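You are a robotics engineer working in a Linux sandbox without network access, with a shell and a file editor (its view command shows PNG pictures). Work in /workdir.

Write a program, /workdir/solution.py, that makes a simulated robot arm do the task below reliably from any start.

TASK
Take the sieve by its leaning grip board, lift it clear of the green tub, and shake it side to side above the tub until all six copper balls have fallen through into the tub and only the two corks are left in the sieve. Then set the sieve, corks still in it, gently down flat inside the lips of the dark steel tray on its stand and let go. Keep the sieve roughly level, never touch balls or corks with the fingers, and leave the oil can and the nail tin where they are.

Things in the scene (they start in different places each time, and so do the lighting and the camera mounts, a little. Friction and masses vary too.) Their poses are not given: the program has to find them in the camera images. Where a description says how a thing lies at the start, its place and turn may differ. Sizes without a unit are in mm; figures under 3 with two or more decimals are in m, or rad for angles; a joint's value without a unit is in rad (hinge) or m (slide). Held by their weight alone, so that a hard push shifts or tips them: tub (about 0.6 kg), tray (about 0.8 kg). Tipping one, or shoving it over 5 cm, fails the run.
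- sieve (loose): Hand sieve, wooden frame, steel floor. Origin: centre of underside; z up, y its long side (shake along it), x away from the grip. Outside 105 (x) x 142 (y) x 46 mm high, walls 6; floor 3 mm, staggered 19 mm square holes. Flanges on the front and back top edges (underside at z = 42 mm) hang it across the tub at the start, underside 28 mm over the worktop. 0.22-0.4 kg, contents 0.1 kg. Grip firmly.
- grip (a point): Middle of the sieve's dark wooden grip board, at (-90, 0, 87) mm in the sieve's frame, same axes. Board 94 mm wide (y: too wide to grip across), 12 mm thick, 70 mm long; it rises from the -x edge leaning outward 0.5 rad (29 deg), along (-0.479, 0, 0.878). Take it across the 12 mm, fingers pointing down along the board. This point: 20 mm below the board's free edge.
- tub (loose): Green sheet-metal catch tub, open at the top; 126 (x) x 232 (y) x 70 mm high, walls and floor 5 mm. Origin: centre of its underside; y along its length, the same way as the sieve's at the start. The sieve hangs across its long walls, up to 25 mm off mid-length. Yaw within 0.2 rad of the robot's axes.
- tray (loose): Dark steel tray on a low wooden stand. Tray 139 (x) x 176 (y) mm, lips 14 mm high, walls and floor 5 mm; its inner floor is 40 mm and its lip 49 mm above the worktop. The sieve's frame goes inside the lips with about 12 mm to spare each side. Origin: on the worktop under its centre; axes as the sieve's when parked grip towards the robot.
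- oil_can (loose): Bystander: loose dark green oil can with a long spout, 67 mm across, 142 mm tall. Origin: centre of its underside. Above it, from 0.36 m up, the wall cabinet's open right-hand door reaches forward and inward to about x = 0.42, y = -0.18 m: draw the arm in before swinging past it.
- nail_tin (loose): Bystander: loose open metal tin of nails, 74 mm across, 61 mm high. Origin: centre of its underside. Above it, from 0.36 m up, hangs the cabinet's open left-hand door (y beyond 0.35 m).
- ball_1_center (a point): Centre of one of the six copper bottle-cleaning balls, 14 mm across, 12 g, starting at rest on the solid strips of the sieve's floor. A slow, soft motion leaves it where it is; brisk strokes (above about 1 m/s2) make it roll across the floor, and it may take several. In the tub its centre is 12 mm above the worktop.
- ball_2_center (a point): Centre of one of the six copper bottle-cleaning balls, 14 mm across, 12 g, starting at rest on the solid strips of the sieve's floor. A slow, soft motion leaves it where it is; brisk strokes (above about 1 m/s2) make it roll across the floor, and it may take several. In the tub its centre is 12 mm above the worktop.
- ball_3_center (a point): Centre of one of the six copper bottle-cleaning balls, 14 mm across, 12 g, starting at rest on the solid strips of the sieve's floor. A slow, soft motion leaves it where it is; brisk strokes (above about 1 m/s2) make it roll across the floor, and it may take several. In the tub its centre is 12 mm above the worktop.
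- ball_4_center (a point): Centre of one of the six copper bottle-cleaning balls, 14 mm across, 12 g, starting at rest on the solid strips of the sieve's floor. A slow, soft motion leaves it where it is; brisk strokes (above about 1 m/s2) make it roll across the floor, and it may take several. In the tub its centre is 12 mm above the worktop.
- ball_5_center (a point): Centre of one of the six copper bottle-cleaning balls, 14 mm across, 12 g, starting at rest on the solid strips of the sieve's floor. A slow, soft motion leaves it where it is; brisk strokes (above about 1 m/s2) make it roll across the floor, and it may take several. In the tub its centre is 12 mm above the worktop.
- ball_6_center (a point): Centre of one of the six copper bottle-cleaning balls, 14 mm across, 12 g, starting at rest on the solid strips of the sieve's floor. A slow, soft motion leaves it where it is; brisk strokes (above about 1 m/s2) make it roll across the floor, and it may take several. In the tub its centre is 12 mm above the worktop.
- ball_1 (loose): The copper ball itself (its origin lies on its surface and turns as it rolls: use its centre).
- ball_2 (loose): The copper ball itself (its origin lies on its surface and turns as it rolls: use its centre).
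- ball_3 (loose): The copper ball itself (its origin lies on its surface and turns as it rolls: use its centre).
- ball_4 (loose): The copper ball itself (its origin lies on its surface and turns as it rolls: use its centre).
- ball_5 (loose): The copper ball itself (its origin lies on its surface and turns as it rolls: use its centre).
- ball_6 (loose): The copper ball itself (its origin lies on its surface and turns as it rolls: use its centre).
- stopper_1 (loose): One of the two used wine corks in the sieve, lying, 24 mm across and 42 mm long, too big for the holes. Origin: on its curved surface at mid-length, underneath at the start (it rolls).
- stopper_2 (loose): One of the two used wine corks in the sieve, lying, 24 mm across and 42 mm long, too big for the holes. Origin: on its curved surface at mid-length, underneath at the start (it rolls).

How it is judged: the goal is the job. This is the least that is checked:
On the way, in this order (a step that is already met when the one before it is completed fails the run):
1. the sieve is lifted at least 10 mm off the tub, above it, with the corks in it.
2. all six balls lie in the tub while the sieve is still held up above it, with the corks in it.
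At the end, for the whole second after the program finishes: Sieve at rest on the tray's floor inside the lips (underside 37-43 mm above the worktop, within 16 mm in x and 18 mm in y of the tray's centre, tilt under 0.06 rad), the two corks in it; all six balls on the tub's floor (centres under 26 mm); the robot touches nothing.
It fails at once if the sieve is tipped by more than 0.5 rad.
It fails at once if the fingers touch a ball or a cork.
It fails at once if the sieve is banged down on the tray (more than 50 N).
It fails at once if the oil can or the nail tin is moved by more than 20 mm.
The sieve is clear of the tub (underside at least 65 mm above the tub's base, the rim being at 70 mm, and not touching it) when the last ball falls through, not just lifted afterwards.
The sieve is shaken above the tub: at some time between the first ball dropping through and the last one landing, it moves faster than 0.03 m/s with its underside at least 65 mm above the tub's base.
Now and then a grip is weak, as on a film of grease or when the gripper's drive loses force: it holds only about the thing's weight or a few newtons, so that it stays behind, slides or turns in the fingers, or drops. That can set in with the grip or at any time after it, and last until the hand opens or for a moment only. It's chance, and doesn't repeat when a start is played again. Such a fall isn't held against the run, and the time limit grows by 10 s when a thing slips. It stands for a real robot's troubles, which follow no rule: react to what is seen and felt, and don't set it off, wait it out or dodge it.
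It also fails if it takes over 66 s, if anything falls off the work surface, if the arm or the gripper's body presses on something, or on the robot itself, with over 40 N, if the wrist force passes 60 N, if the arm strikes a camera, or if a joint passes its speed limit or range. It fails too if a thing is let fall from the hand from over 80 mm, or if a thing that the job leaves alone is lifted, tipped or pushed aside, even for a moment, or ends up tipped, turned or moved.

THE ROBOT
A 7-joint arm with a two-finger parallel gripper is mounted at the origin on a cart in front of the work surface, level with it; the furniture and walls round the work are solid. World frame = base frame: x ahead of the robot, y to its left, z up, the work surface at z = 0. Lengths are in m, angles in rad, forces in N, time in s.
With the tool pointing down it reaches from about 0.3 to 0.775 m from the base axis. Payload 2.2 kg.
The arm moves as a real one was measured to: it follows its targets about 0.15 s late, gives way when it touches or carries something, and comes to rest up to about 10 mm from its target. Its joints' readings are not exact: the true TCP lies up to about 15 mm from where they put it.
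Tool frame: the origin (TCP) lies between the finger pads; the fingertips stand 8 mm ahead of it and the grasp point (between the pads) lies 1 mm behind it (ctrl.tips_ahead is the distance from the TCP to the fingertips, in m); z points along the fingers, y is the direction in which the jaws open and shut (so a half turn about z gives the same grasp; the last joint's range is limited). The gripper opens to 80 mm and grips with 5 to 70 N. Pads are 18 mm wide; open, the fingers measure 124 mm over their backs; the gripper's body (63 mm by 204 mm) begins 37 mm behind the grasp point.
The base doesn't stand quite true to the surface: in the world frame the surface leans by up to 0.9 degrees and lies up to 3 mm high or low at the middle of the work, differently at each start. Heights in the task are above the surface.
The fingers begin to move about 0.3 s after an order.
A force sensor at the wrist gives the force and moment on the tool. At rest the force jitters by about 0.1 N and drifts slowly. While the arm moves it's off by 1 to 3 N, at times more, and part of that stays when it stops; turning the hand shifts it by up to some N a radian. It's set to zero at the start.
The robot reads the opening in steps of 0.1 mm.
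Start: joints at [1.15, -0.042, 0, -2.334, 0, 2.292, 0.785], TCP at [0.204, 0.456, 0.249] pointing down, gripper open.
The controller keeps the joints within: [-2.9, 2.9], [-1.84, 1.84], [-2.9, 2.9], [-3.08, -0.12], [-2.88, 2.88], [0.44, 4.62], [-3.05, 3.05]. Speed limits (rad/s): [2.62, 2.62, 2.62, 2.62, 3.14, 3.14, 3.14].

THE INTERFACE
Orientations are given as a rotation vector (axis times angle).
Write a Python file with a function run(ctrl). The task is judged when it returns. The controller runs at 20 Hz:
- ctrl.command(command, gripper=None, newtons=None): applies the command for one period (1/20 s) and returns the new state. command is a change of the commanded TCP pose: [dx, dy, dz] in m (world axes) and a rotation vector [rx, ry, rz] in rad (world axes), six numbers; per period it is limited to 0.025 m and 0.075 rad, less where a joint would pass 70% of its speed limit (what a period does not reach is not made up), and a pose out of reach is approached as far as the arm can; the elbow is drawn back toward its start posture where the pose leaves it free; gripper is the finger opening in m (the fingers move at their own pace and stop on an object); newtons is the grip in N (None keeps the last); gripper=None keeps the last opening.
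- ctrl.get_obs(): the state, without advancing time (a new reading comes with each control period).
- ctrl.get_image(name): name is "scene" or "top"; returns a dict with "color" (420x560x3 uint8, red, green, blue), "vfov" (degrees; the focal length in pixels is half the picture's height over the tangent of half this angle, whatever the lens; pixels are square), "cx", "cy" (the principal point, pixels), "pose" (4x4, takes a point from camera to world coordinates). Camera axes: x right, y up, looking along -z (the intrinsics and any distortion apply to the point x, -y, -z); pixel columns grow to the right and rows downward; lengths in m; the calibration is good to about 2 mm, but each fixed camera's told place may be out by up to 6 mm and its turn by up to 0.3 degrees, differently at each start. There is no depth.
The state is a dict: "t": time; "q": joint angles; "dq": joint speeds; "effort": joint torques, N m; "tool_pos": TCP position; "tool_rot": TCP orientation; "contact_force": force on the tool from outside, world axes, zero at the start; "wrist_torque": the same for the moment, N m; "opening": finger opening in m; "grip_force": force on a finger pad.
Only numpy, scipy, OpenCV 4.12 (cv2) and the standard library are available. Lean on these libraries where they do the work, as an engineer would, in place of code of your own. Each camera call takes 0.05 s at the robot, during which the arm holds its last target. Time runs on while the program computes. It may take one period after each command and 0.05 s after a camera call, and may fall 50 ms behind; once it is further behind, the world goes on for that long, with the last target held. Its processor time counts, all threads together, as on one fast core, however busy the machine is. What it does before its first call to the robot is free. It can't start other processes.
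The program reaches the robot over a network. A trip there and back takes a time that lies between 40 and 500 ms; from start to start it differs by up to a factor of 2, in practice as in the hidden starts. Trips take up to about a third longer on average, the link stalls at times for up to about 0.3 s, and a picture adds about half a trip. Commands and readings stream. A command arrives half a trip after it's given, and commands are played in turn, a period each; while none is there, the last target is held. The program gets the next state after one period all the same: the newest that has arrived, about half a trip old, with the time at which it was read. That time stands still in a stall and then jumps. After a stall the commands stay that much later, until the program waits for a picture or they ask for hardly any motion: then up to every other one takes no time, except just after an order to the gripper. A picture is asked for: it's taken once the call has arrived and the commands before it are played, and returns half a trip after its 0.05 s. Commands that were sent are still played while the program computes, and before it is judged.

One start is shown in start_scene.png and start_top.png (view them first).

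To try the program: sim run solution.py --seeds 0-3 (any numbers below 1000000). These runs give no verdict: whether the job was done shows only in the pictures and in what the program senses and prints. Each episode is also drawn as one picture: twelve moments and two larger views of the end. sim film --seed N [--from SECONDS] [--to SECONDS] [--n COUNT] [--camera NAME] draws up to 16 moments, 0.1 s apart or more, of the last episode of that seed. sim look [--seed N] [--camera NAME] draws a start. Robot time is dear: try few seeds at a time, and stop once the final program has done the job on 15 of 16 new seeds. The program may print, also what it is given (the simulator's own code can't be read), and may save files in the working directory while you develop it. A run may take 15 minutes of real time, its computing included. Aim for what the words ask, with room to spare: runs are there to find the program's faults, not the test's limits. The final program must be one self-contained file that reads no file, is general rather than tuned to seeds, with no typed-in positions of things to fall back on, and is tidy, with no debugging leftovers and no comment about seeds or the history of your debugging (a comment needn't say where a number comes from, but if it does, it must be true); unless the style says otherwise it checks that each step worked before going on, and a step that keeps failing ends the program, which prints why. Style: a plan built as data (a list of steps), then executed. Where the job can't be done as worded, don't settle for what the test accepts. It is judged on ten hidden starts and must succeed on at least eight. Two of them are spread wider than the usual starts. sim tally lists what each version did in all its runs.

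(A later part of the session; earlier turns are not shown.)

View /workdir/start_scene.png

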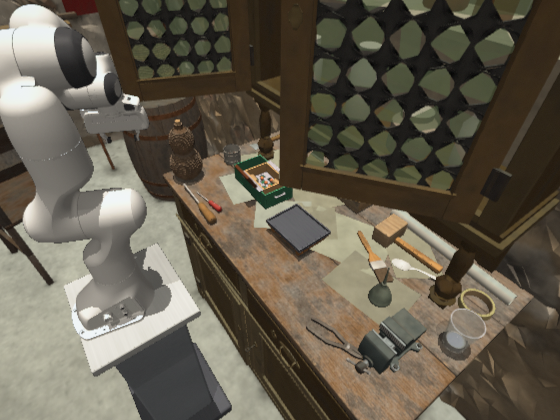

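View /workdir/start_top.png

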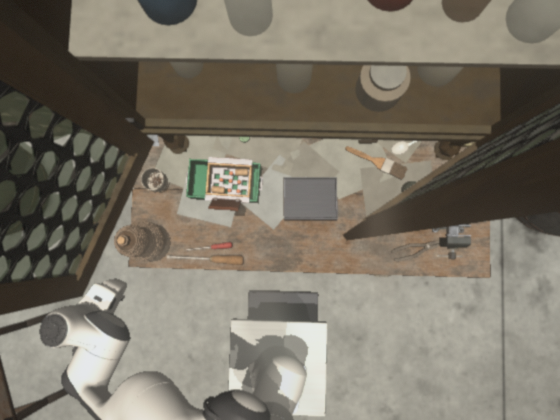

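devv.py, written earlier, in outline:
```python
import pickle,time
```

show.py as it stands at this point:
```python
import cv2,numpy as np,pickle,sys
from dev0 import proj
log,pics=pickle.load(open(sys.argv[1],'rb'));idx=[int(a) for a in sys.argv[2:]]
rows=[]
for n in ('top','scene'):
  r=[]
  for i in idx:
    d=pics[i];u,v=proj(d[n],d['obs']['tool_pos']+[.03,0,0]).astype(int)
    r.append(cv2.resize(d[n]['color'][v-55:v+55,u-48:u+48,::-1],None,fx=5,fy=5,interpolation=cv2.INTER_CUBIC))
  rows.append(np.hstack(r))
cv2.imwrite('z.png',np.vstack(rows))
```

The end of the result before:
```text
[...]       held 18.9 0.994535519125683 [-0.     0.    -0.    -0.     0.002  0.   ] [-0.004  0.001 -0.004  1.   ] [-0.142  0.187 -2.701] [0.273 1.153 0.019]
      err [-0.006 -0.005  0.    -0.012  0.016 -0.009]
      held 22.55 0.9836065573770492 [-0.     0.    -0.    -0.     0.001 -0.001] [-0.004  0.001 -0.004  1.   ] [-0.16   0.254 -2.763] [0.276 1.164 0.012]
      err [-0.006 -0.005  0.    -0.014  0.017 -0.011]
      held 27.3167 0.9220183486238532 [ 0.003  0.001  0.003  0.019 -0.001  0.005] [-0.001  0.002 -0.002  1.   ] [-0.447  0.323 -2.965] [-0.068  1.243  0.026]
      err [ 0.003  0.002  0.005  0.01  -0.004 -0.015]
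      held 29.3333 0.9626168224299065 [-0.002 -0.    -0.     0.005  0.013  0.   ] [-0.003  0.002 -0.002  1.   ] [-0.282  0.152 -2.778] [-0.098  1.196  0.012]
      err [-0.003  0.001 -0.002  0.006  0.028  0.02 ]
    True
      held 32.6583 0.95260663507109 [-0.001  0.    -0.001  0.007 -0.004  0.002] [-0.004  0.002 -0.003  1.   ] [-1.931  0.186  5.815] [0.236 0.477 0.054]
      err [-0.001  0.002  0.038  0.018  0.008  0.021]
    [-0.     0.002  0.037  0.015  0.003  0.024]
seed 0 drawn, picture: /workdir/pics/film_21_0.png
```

```bash
cd /workdir; cat > show.py <<'E'
from devv import *
import sys
def load(s):
    log,p=pickle.load(open('rec/r%s.pkl'%s,'rb'));return log,p
if __name__=='__main__':
  rows=[]
  for s in sys.argv[2:]:
    log,p=load(s);r=[]
    tub,_=find_box(View(p[0]),TUB_LOOK,TUB_OUTLINE,DOOR_BOXES)
    for k in sys.argv[1].split(','):
        im=p[int(k)];r.append(draw(View(im),[],tub[:3,3]+[0,0,.08],(45,45),4))
    rows.append(np.hstack(r))
  cv2.imwrite('z.png',np.vstack(rows))
E
python3 show.py 8,10,12,14,16 9 6 0; cp z.png z2.png
cat > showh.py <<'E'
from show import *
rows=[[],[]]
for s in sys.argv[1:]:
    log,p=load(s)
    for j in (0,1):
        im=p[2+j];T=pose(im['obs']['tool_pos'],im['obs']['tool_rot'])
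        rows[j].append(draw(View(im),[(HE:=join(*[edge((x,y,-.037),(x,y,-.1),(0,-y*10,0),0) for x in (-.02,.02) for y in (-.102,.102)],*[edge((x,-.102,-.0374),(x,.102,-.0374),(0,0,-1),0) for x in (-.02,.02)]),T,[])],apply(T,np.array([0,0,-.05])),(45,45),7))
cv2.imwrite('z.png',np.vstack([np.hstack(r) for r in rows]))
E
python3 showh.py 9 6 0
```

View /workdir/z2.png

View /workdir/z.png

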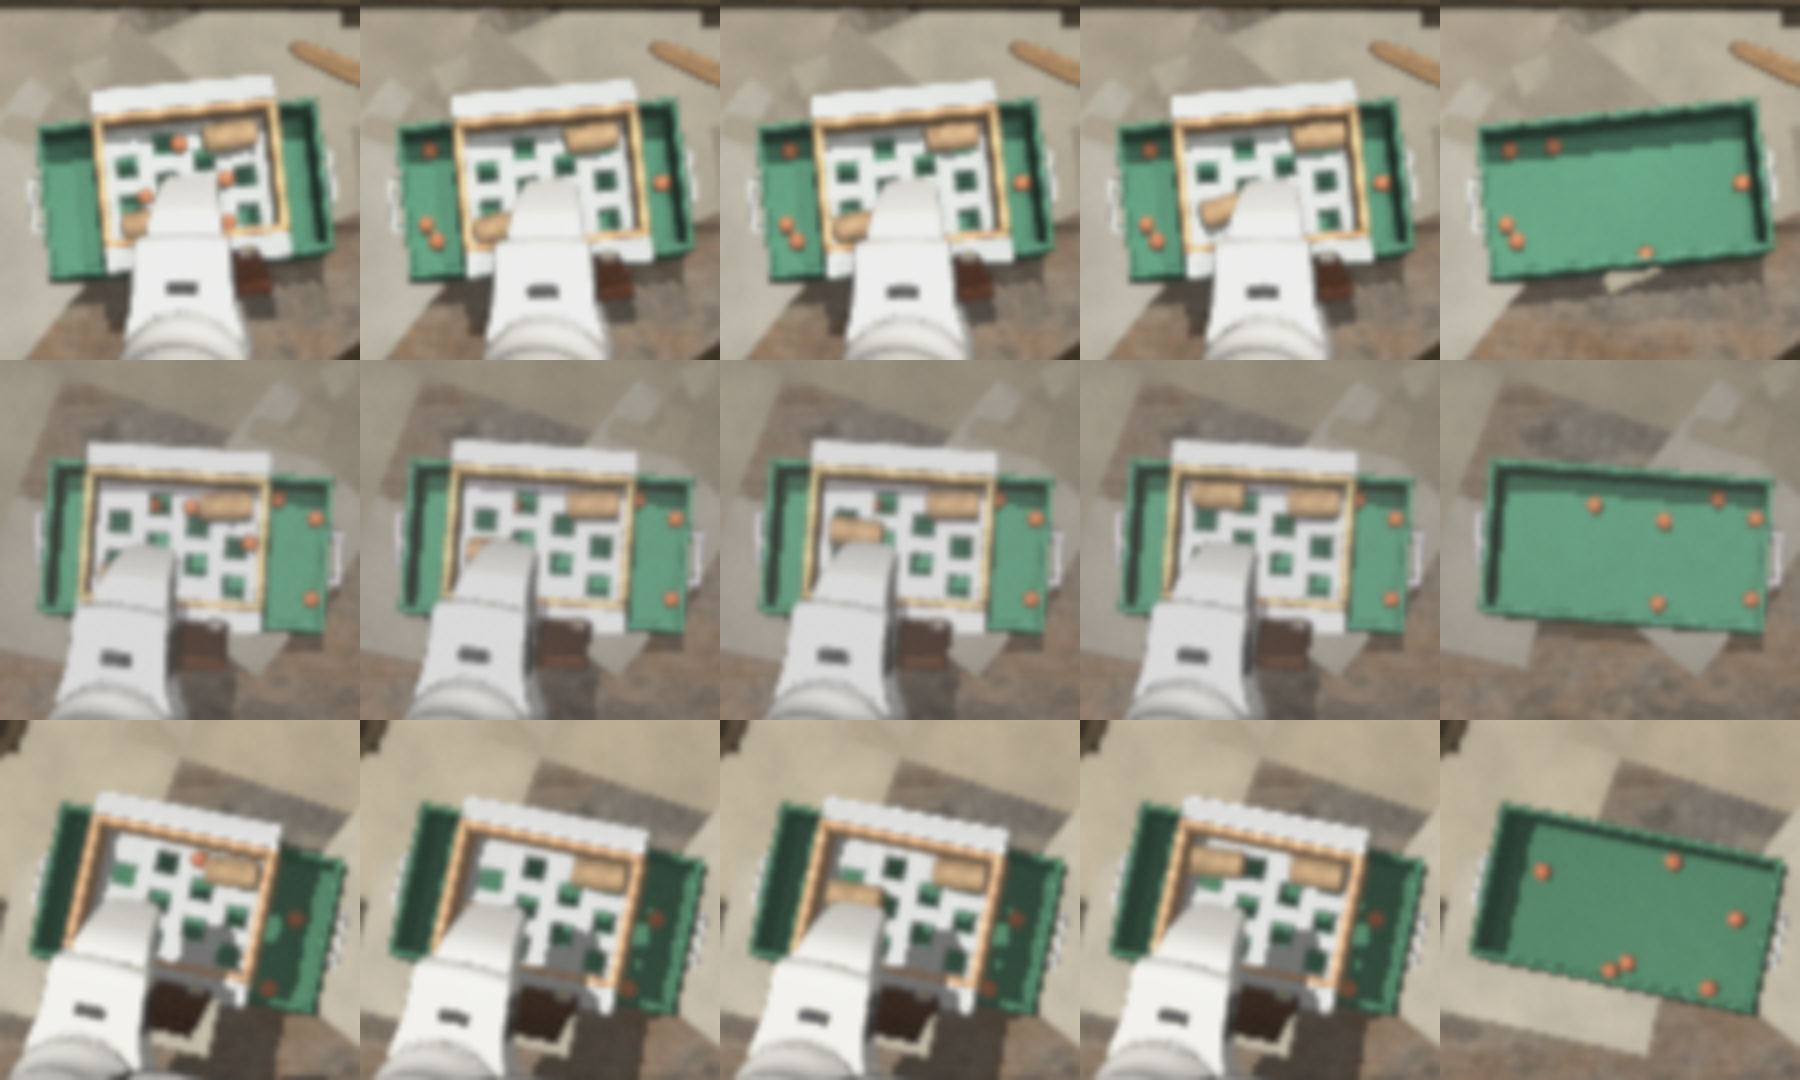

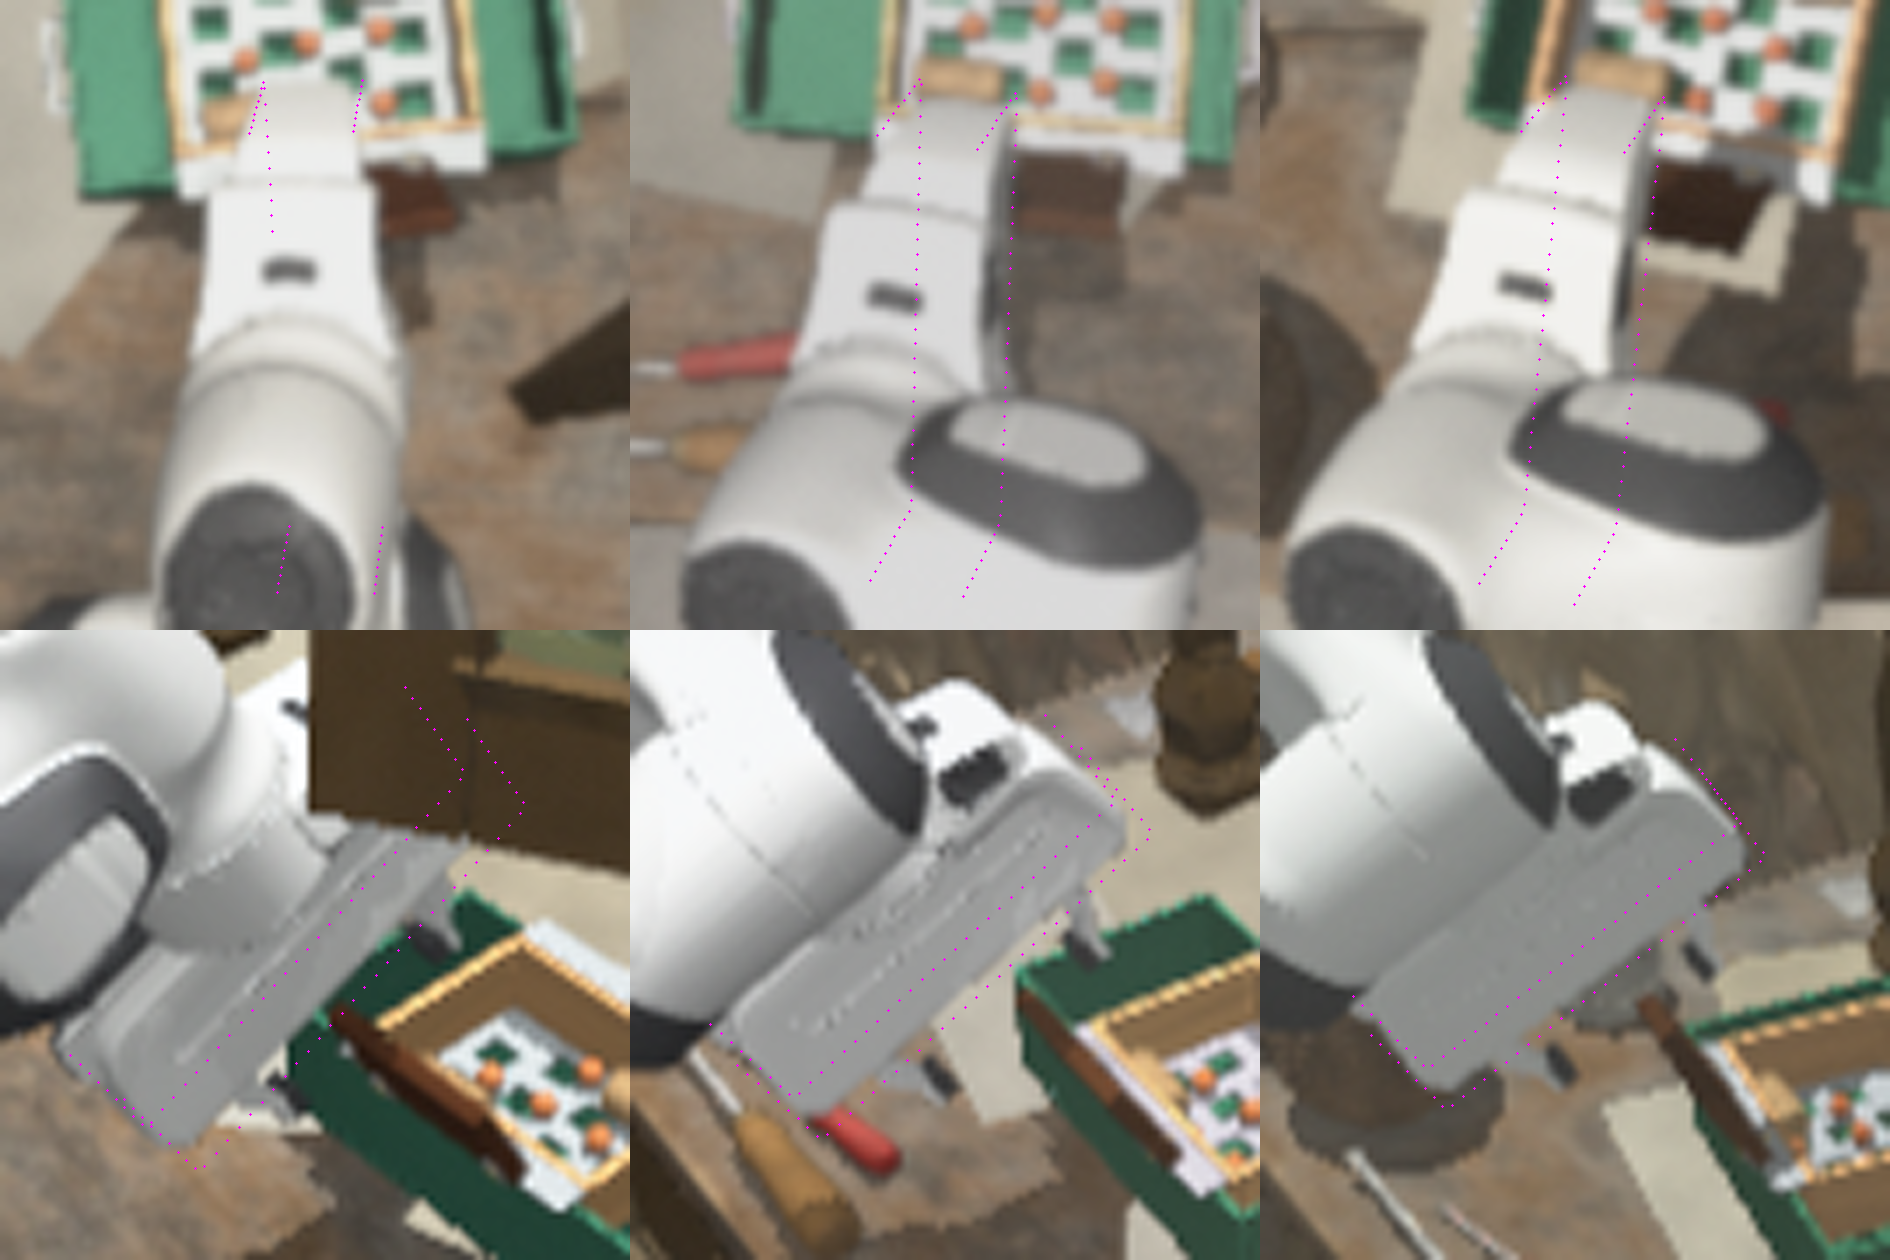

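```bash
cd /workdir; cat > calh.py <<'E'
from show import *
from scipy.optimize import least_squares
def blob(v,P,r=7):
    u,w=np.round(v.project(P)).astype(int);g=v.rgb.mean(2)[w-20:w+21,u-20:u+21]
    bh=cv2.morphologyEx(g,cv2.MORPH_BLACKHAT,np.ones((7,7)));ring=cv2.dilate(g,np.ones((7,7)))
    s=cv2.GaussianBlur(bh*(cv2.morphologyEx(g,cv2.MORPH_CLOSE,np.ones((7,7)))>190),(0,0),1.2);m=np.zeros_like(s);m[20-r:21+r,20-r:21+r]=1;s*=m
    j,i=np.unravel_index(s.argmax(),s.shape);k=np.clip(s-.5*s.max(),0,None);yy,xx=np.mgrid[:41,:41];k*=np.hypot(yy-j,xx-i)<5
    return np.array([u-20+(k*xx).sum()/k.sum(),w-20+(k*yy).sum()/k.sum()]),s.max()
if __name__=='__main__':
  M=np.array([0,.07,-.15])
  for s,sh in ((9,[-.011,0,.003]),(6,[.002,.006,.002]),(0,[-.004,0,.006])):
    log,p=load(s)
    for k in range(2,len(p),2):
        T=pose(p[k]['obs']['tool_pos'],p[k]['obs']['tool_rot']);V=[View(p[k]),View(p[k+1],-np.array(sh))]
        B=[blob(v,apply(T,M),r) for v,r in zip(V,(8,4))]
        r=least_squares(lambda m:np.concatenate([v.project(apply(T,m))-b[0] for v,b in zip(V,B)]),M)
        r2=least_squares(lambda m:V[0].project(apply(T,np.r_[m,-.15]))-B[0][0],M[:2])
        print(s,k,np.round([b[1] for b in B]),(r.x*1e3).round(1),np.abs(r.fun).max().round(2),(r2.x*1e3).round(1))
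  log,p=load(6)
  for o in log[p[4]['i']:p[6]['i']]: print(round(o['t'],2),o['opening'],o['grip_force'],o['contact_force'],o['wrist_torque'],o['tool_pos'],o['tool_rot'])
E
python3 calh.py; python3 show.py 4,6,8 6 0
```

View /workdir/z.png

```text
9 2 [94. 90.] [   3.    63.  -139.7] 0.09 [ 1.7 67.8]
9 4 [97.  0.] [   4.7   59.1 -141.6] 1.55 [ 1.3 66.7]
/workdir/calh.py:8: RuntimeWarning: invalid value encountered in scalar divide
  return np.array([u-20+(k*xx).sum()/k.sum(),w-20+(k*yy).sum()/k.sum()]),s.max()
Traceback (most recent call last):
  File "/workdir/calh.py", line 16, in <module>
    r=least_squares(lambda m:np.concatenate([v.project(apply(T,m))-b[0] for v,b in zip(V,B)]),M)
ValueError: Residuals are not finite in the initial point.
```

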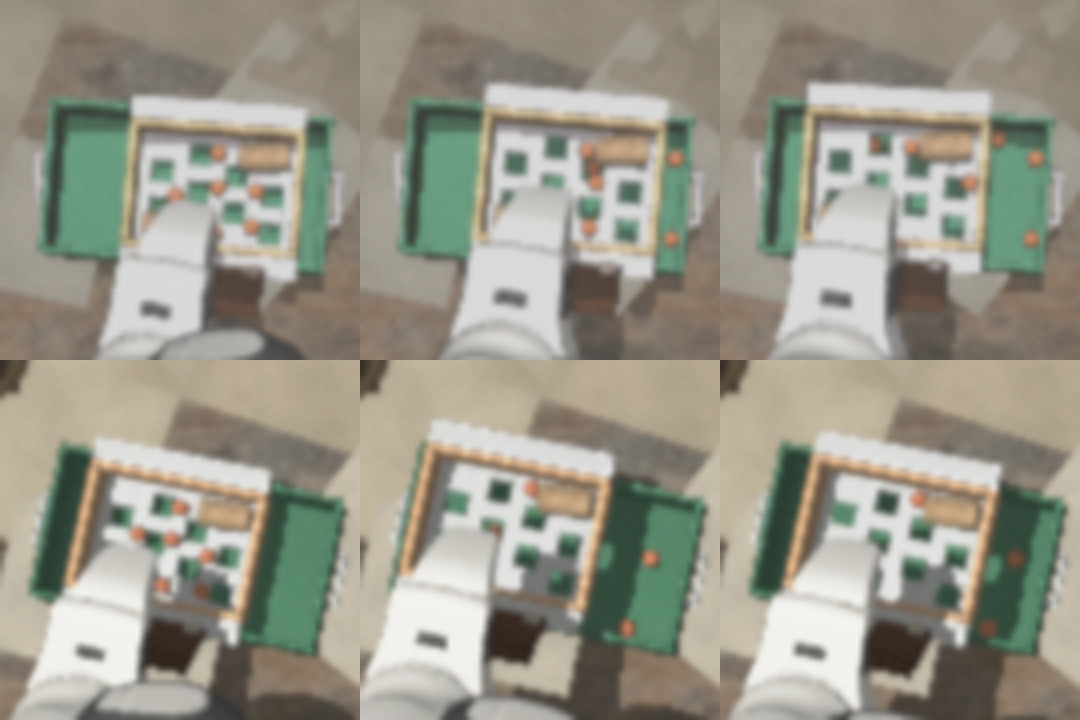

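```bash
cd /workdir; sed -i 's/k\*=np.hypot(yy-j,xx-i)<5/k*=np.hypot(yy-j,xx-i)<5;k+=1e-9/; s/M=np.array(\[0,.07,-.15\])/M=np.array([0,.065,-.142])/; s/-.15\]/-.142]/' calh.py; sed -i 's/log,p=load(6)/log,p=load(0)/' calh.py; python3 calh.py; sim film --seed 0 --from 5.9 --to 8.9 --n 16 --camera top
```

```text
9 2 [94. 90.] [   3.    62.5 -138.5] 0.06 [ 2.6 64.2]
9 4 [97.  2.] [   5.5   55.  -132.1] 1.48 [ 2.1 63.1]
9 6 [99.  0.] [   1.9   64.3 -140.5] 0.59 [ 2.7 63.6]
9 8 [98.  0.] [   2.6   67.1 -155.7] 1.17 [ 2.3 63.2]
9 10 [99.  0.] [   3.    67.1 -157.1] 1.35 [ 2.6 63.2]
9 12 [96.  0.] [   5.5   57.5 -138.4] 1.7 [ 2.5 63.1]
9 14 [97.  0.] [   2.8   67.5 -157.5] 1.26 [ 2.6 63.1]
9 16 [102.  55.] [  -0.6   63.9 -141. ] 0.36 [-1.7 65.3]
9 18 [96. 60.] [  -1.    63.9 -140.4] 0.09 [-1.9 64.9]
9 20 [95. 61.] [  -1.1   64.  -140. ] 0.08 [-2.2 65.2]
9 22 [103.  66.] [  -0.8   64.3 -141.2] 0.35 [-1.9 65.6]
6 2 [86. 78.] [  -0.9   55.4 -139.7] 0.28 [-1.9 57.3]
6 4 [ 85. 118.] [  -4.1   64.1 -141.1] 3.0 [-0.7 56.8]
6 6 [87. 83.] [  -0.7   55.8 -139.7] 0.11 [-1.4 57.3]
6 8 [86. 90.] [  -1.2   55.7 -140. ] 0.08 [-1.9 57. ]
6 10 [85. 83.] [  -0.7   55.6 -139.7] 0.09 [-1.4 57. ]
6 12 [89. 80.] [  -0.6   55.6 -139.6] 0.08 [-1.3 57.1]
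6 14 [87. 80.] [  -0.6   55.6 -139.3] 0.01 [-1.3 57. ]
6 16 [83. 88.] [  -0.9   56.4 -140. ] 0.44 [-1.4 58.6]
6 18 [84.  0.] [  -0.3   62.7 -148.7] 0.01 [-0.2 59.1]
6 20 [85. 23.] [  -1.    59.9 -138. ] 0.93 [ 0.  59.4]
6 22 [87. 93.] [   0.5   58.4 -140. ] 0.04 [ 0.4 59.6]
0 2 [97. 45.] [   1.8   59.1 -135.1] 0.54 [ 0.4 61.7]
0 4 [96.  1.] [   2.3   59.6 -125.3] 3.09 [ 1.  61.1]
0 6 [99. 58.] [   1.6   58.7 -134.6] 0.41 [ 0.4 61.7]
0 8 [94. 81.] [   2.1   58.5 -135.1] 0.23 [ 0.7 61.7]
0 10 [99. 82.] [   2.2   58.4 -135.4] 0.12 [ 0.6 61.6]
0 12 [100.  83.] [   2.2   58.5 -135.5] 0.08 [ 0.6 61.7]
0 14 [99. 82.] [   2.2   58.4 -135.4] 0.08 [ 0.6 61.7]
0 16 [101.  91.] [   0.3   60.  -134.5] 0.45 [ 1.4 63.2]
0 18 [100. 108.] [   0.1   58.8 -135. ] 0.13 [ 0.7 62.4]
0 20 [ 96. 109.] [  -0.1   58.  -135.9] 0.06 [ 0.4 61.4]
0 22 [101. 112.] [  -0.3   59.8 -136.4] 0.09 [ 0.4 63.2]
5.86 0.08054599999999999 0.0 [-0.136  0.197 -0.043] [0.12  0.732 0.01 ] [0.497 0.213 0.113] [2.101 1.722 0.445]
5.9 0.08054599999999999 0.0 [-0.172  0.094 -0.045] [0.132 0.736 0.004] [0.497 0.213 0.113] [2.101 1.722 0.445]
5.96 0.08054599999999999 0.0 [-0.247  0.236 -0.268] [ 0.138  0.736 -0.008] [0.497 0.213 0.113] [2.101 1.722 0.445]
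6.01 0.08054599999999999 0.0 [-0.244  0.189 -0.075] [0.145 0.727 0.016] [0.497 0.213 0.113] [2.101 1.722 0.445]
6.05 0.08054599999999999 0.0 [-0.202  0.034 -0.018] [0.136 0.726 0.009] [0.497 0.213 0.113] [2.101 1.722 0.445]
6.11 0.08054599999999999 0.0 [-0.194  0.054 -0.005] [0.144 0.728 0.002] [0.497 0.213 0.113] [2.101 1.722 0.445]
6.16 0.08054599999999999 0.0 [-0.194  0.144 -0.087] [0.136 0.72  0.007] [0.497 0.213 0.113] [2.101 1.722 0.445]
6.2 0.08054599999999999 0.0 [-0.157  0.14  -0.028] [0.125 0.725 0.01 ] [0.497 0.213 0.113] [2.101 1.722 0.445]
6.25 0.078383 0.0 [-0.263  0.122 -0.09 ] [0.133 0.728 0.007] [0.497 0.213 0.113] [2.101 1.722 0.445]
6.3 0.074366 0.0 [-0.277  0.02  -0.107] [ 0.132  0.727 -0.003] [0.497 0.213 0.113] [2.101 1.722 0.445]
6.35 0.069628 0.0 [-0.145  0.174  0.008] [0.14  0.731 0.002] [0.498 0.213 0.113] [2.101 1.722 0.445]
6.4 0.064787 0.0 [-0.203  0.061 -0.209] [0.139 0.724 0.001] [0.498 0.213 0.113] [2.101 1.721 0.446]
6.46 0.059018999999999995 0.0 [-0.155  0.054 -0.252] [0.131 0.731 0.017] [0.498 0.213 0.113] [2.101 1.721 0.446]
6.5 0.054796 0.0 [-0.129  0.248 -0.133] [0.133 0.731 0.001] [0.498 0.213 0.113] [2.101 1.722 0.446]
6.55 0.049852 0.0 [-0.196  0.033 -0.106] [0.137 0.724 0.008] [0.498 0.213 0.113] [2.102 1.721 0.446]
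6.6 0.044805 0.0 [-0.171  0.049 -0.061] [ 0.13   0.724 -0.001] [0.498 0.213 0.113] [2.102 1.721 0.446]
6.65 0.039861 0.0 [-0.154  0.081 -0.255] [0.134 0.729 0.014] [0.498 0.213 0.114] [2.102 1.721 0.446]
6.7 0.034814 0.0 [-0.062  0.153 -0.038] [0.129 0.733 0.017] [0.498 0.213 0.114] [2.102 1.721 0.446]
6.75 0.029869999999999997 0.0 [-0.03   0.235  0.053] [ 0.134  0.726 -0.   ] [0.498 0.213 0.114] [2.102 1.721 0.446]
6.8 0.024822999999999998 0.0 [-0.195  0.182  0.031] [0.141 0.739 0.009] [0.498 0.213 0.114] [2.102 1.721 0.446]
6.85 0.019879 0.0 [0.004 0.099 0.044] [0.128 0.73  0.012] [0.498 0.213 0.114] [2.102 1.721 0.446]
6.9 0.014832 1.7852139472961426 [-0.079 -0.933  4.211] [-0.191  0.111 -0.033] [0.498 0.213 0.114] [2.102 1.721 0.446]
6.96 0.011639 69.96555805206299 [ 0.67   0.098 -1.248] [0.101 0.839 0.015] [0.499 0.213 0.115] [2.101 1.72  0.45 ]
7.0 0.011639 69.96054410934448 [-2.024 -0.876  6.571] [-0.349  0.314 -0.108] [0.499 0.213 0.114] [2.101 1.72  0.449]
7.06 0.011639 69.96092319488525 [ 0.081 -0.009  1.19 ] [-0.016  0.561 -0.005] [0.499 0.213 0.114] [2.101 1.72  0.449]
7.11 0.011639 69.96097326278687 [-0.164  0.002  1.566] [-0.044  0.526 -0.014] [0.499 0.213 0.114] [2.101 1.72  0.449]
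7.16 0.011639 69.96098399162292 [-0.033 -0.047  1.713] [-0.048  0.528 -0.012] [0.499 0.213 0.114] [2.101 1.72  0.449]
7.21 0.011639 69.96108412742615 [-0.206 -0.159  1.682] [-0.041  0.529 -0.012] [0.499 0.213 0.114] [2.101 1.72  0.449]
7.26 0.011639 69.96098041534424 [-0.2   -0.169  1.697] [-0.042  0.531  0.002] [0.499 0.213 0.114] [2.101 1.72  0.449]
7.31 0.011639 69.96100544929504 [-0.104 -0.147  1.637] [-0.056  0.55  -0.025] [0.499 0.213 0.114] [2.101 1.72  0.449]
7.36 0.011639 69.96099472045898 [-0.523 -0.382  1.721] [-0.074  0.608 -0.053] [0.499 0.213 0.114] [2.101 1.72  0.449]
7.4 0.011639 69.96093034744263 [-1.006 -0.577  1.896] [-0.121  0.693 -0.073] [0.499 0.213 0.114] [2.101 1.72  0.449]
7.46 0.011639 69.96047973632812 [-1.002 -0.23   0.804] [-0.059  0.776 -0.058] [0.499 0.213 0.114] [2.101 1.72  0.449]
7.5 0.011639 69.9603796005249 [-0.735 -0.316 -0.319] [-0.016  0.868 -0.055] [0.499 0.213 0.114] [2.101 1.72  0.449]
7.56 0.011639 69.95987892150879 [-0.4    0.021 -2.077] [ 0.086  0.987 -0.034] [0.499 0.213 0.114] [2.101 1.72  0.45 ]
7.61 0.011639 69.96080875396729 [-0.612  0.082 -2.726] [ 0.092  1.066 -0.026] [0.499 0.213 0.115] [2.101 1.719 0.45 ]
7.66 0.011639 69.97546076774597 [-0.771 -0.093 -3.625] [ 0.161  1.253 -0.03 ] [0.5   0.213 0.115] [2.103 1.717 0.451]
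7.7 0.011639 70.0169563293457 [-0.592  0.377 -4.528] [0.269 1.387 0.018] [0.5   0.213 0.116] [2.105 1.717 0.452]
7.75 0.011639 70.0131905078888 [-0.904  0.258 -3.962] [ 0.251  1.371 -0.014] [0.501 0.214 0.118] [2.107 1.716 0.453]
7.81 0.011639 70.01196026802063 [ 0.262  0.494 -4.397] [ 0.24   1.34  -0.017] [0.503 0.214 0.121] [2.108 1.716 0.456]
7.85 0.011639 70.04595637321472 [-0.138  0.388 -3.575] [0.289 1.54  0.06 ] [0.504 0.215 0.123] [2.108 1.717 0.46 ]
7.91 0.011639 70.03552436828613 [-0.83   1.402 -3.014] [0.265 1.496 0.05 ] [0.505 0.216 0.127] [2.107 1.719 0.464]
7.96 0.011639 70.01714944839478 [-0.45   0.576 -3.932] [0.259 1.357 0.041] [0.505 0.217 0.13 ] [2.108 1.721 0.467]
8.0 0.011639 70.01500368118286 [-0.918  0.022 -3.686] [0.257 1.365 0.016] [0.505 0.218 0.133] [2.108 1.722 0.47 ]
8.05 0.011639 70.01906991004944 [-0.486  0.749 -4.231] [0.251 1.36  0.003] [0.505 0.218 0.136] [2.109 1.724 0.474]
8.1 0.011639 70.0135588645935 [-0.075  0.397 -3.149] [0.229 1.329 0.019] [0.505 0.219 0.139] [2.11  1.725 0.477]
8.15 0.011639 70.00856280326843 [-0.943 -0.35  -3.679] [0.187 1.289 0.008] [0.505 0.219 0.142] [2.111 1.727 0.48 ]
8.2 0.011639 70.0060522556305 [-0.801  0.527 -3.265] [0.199 1.287 0.02 ] [0.505 0.22  0.145] [2.112 1.728 0.484]
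8.26 0.011639 69.38483834266663 [ 0.563 -0.276 -3.09 ] [0.161 1.162 0.026] [0.505 0.22  0.149] [2.113 1.73  0.487]
8.3 0.011639 70.02501368522644 [ 0.326 -0.177 -3.096] [0.169 1.242 0.033] [0.505 0.22  0.151] [2.113 1.731 0.489]
8.35 0.011639 70.0292158126831 [-0.81  -0.765 -2.518] [0.17  1.224 0.009] [0.505 0.22  0.154] [2.113 1.731 0.491]
8.4 0.011639 70.00580906867981 [-0.132 -0.176 -2.377] [0.173 1.22  0.025] [0.505 0.22  0.157] [2.113 1.731 0.491]
8.45 0.011639 70.02132654190063 [-0.86   0.007 -2.698] [0.157 1.207 0.013] [0.505 0.22  0.16 ] [2.112 1.731 0.492]
8.5 0.011639 70.0202751159668 [-0.007  0.27  -2.946] [0.166 1.194 0.02 ] [0.505 0.22  0.163] [2.112 1.731 0.492]
8.56 0.011639 70.00291585922241 [-0.002 -0.22  -2.902] [0.168 1.199 0.013] [0.505 0.22  0.166] [2.112 1.731 0.491]
8.6 0.011639 70.00225067138672 [ 0.1   -0.213 -3.196] [0.167 1.209 0.017] [0.505 0.22  0.168] [2.112 1.731 0.491]
8.65 0.011639 70.00165700912476 [-0.178 -0.95  -3.396] [ 0.143  1.206 -0.002] [0.505 0.22  0.169] [2.112 1.731 0.49 ]
8.71 0.011639 70.00029444694519 [-0.13  -0.385 -2.271] [0.156 1.195 0.014] [0.504 0.22  0.171] [2.111 1.731 0.489]
8.75 0.011639 70.00015139579773 [ 0.225  0.256 -2.692] [0.162 1.184 0.012] [0.504 0.22  0.171] [2.111 1.731 0.489]
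8.8 0.011639 70.000741481781 [ 0.087  0.201 -2.916] [0.155 1.187 0.008] [0.504 0.22  0.172] [2.111 1.732 0.488]
8.85 0.011639 70.00168204307556 [-0.332  0.292 -3.163] [0.16  1.202 0.002] [0.504 0.219 0.172] [2.112 1.732 0.487]
8.91 0.011639 70.00254034996033 [-0.158 -0.05  -3.048] [0.171 1.211 0.019] [0.503 0.219 0.172] [2.112 1.732 0.486]
8.96 0.011639 70.00240445137024 [-0.139 -0.089 -3.081] [0.162 1.209 0.011] [0.503 0.219 0.172] [2.112 1.733 0.486]
9.0 0.011639 70.00219702720642 [-0.182 -0.019 -3.028] [0.157 1.21  0.004] [0.503 0.219 0.171] [2.112 1.733 0.485]
picture: /workdir/pics/part_0_0.png
```

View /workdir/pics/part_0_0.png

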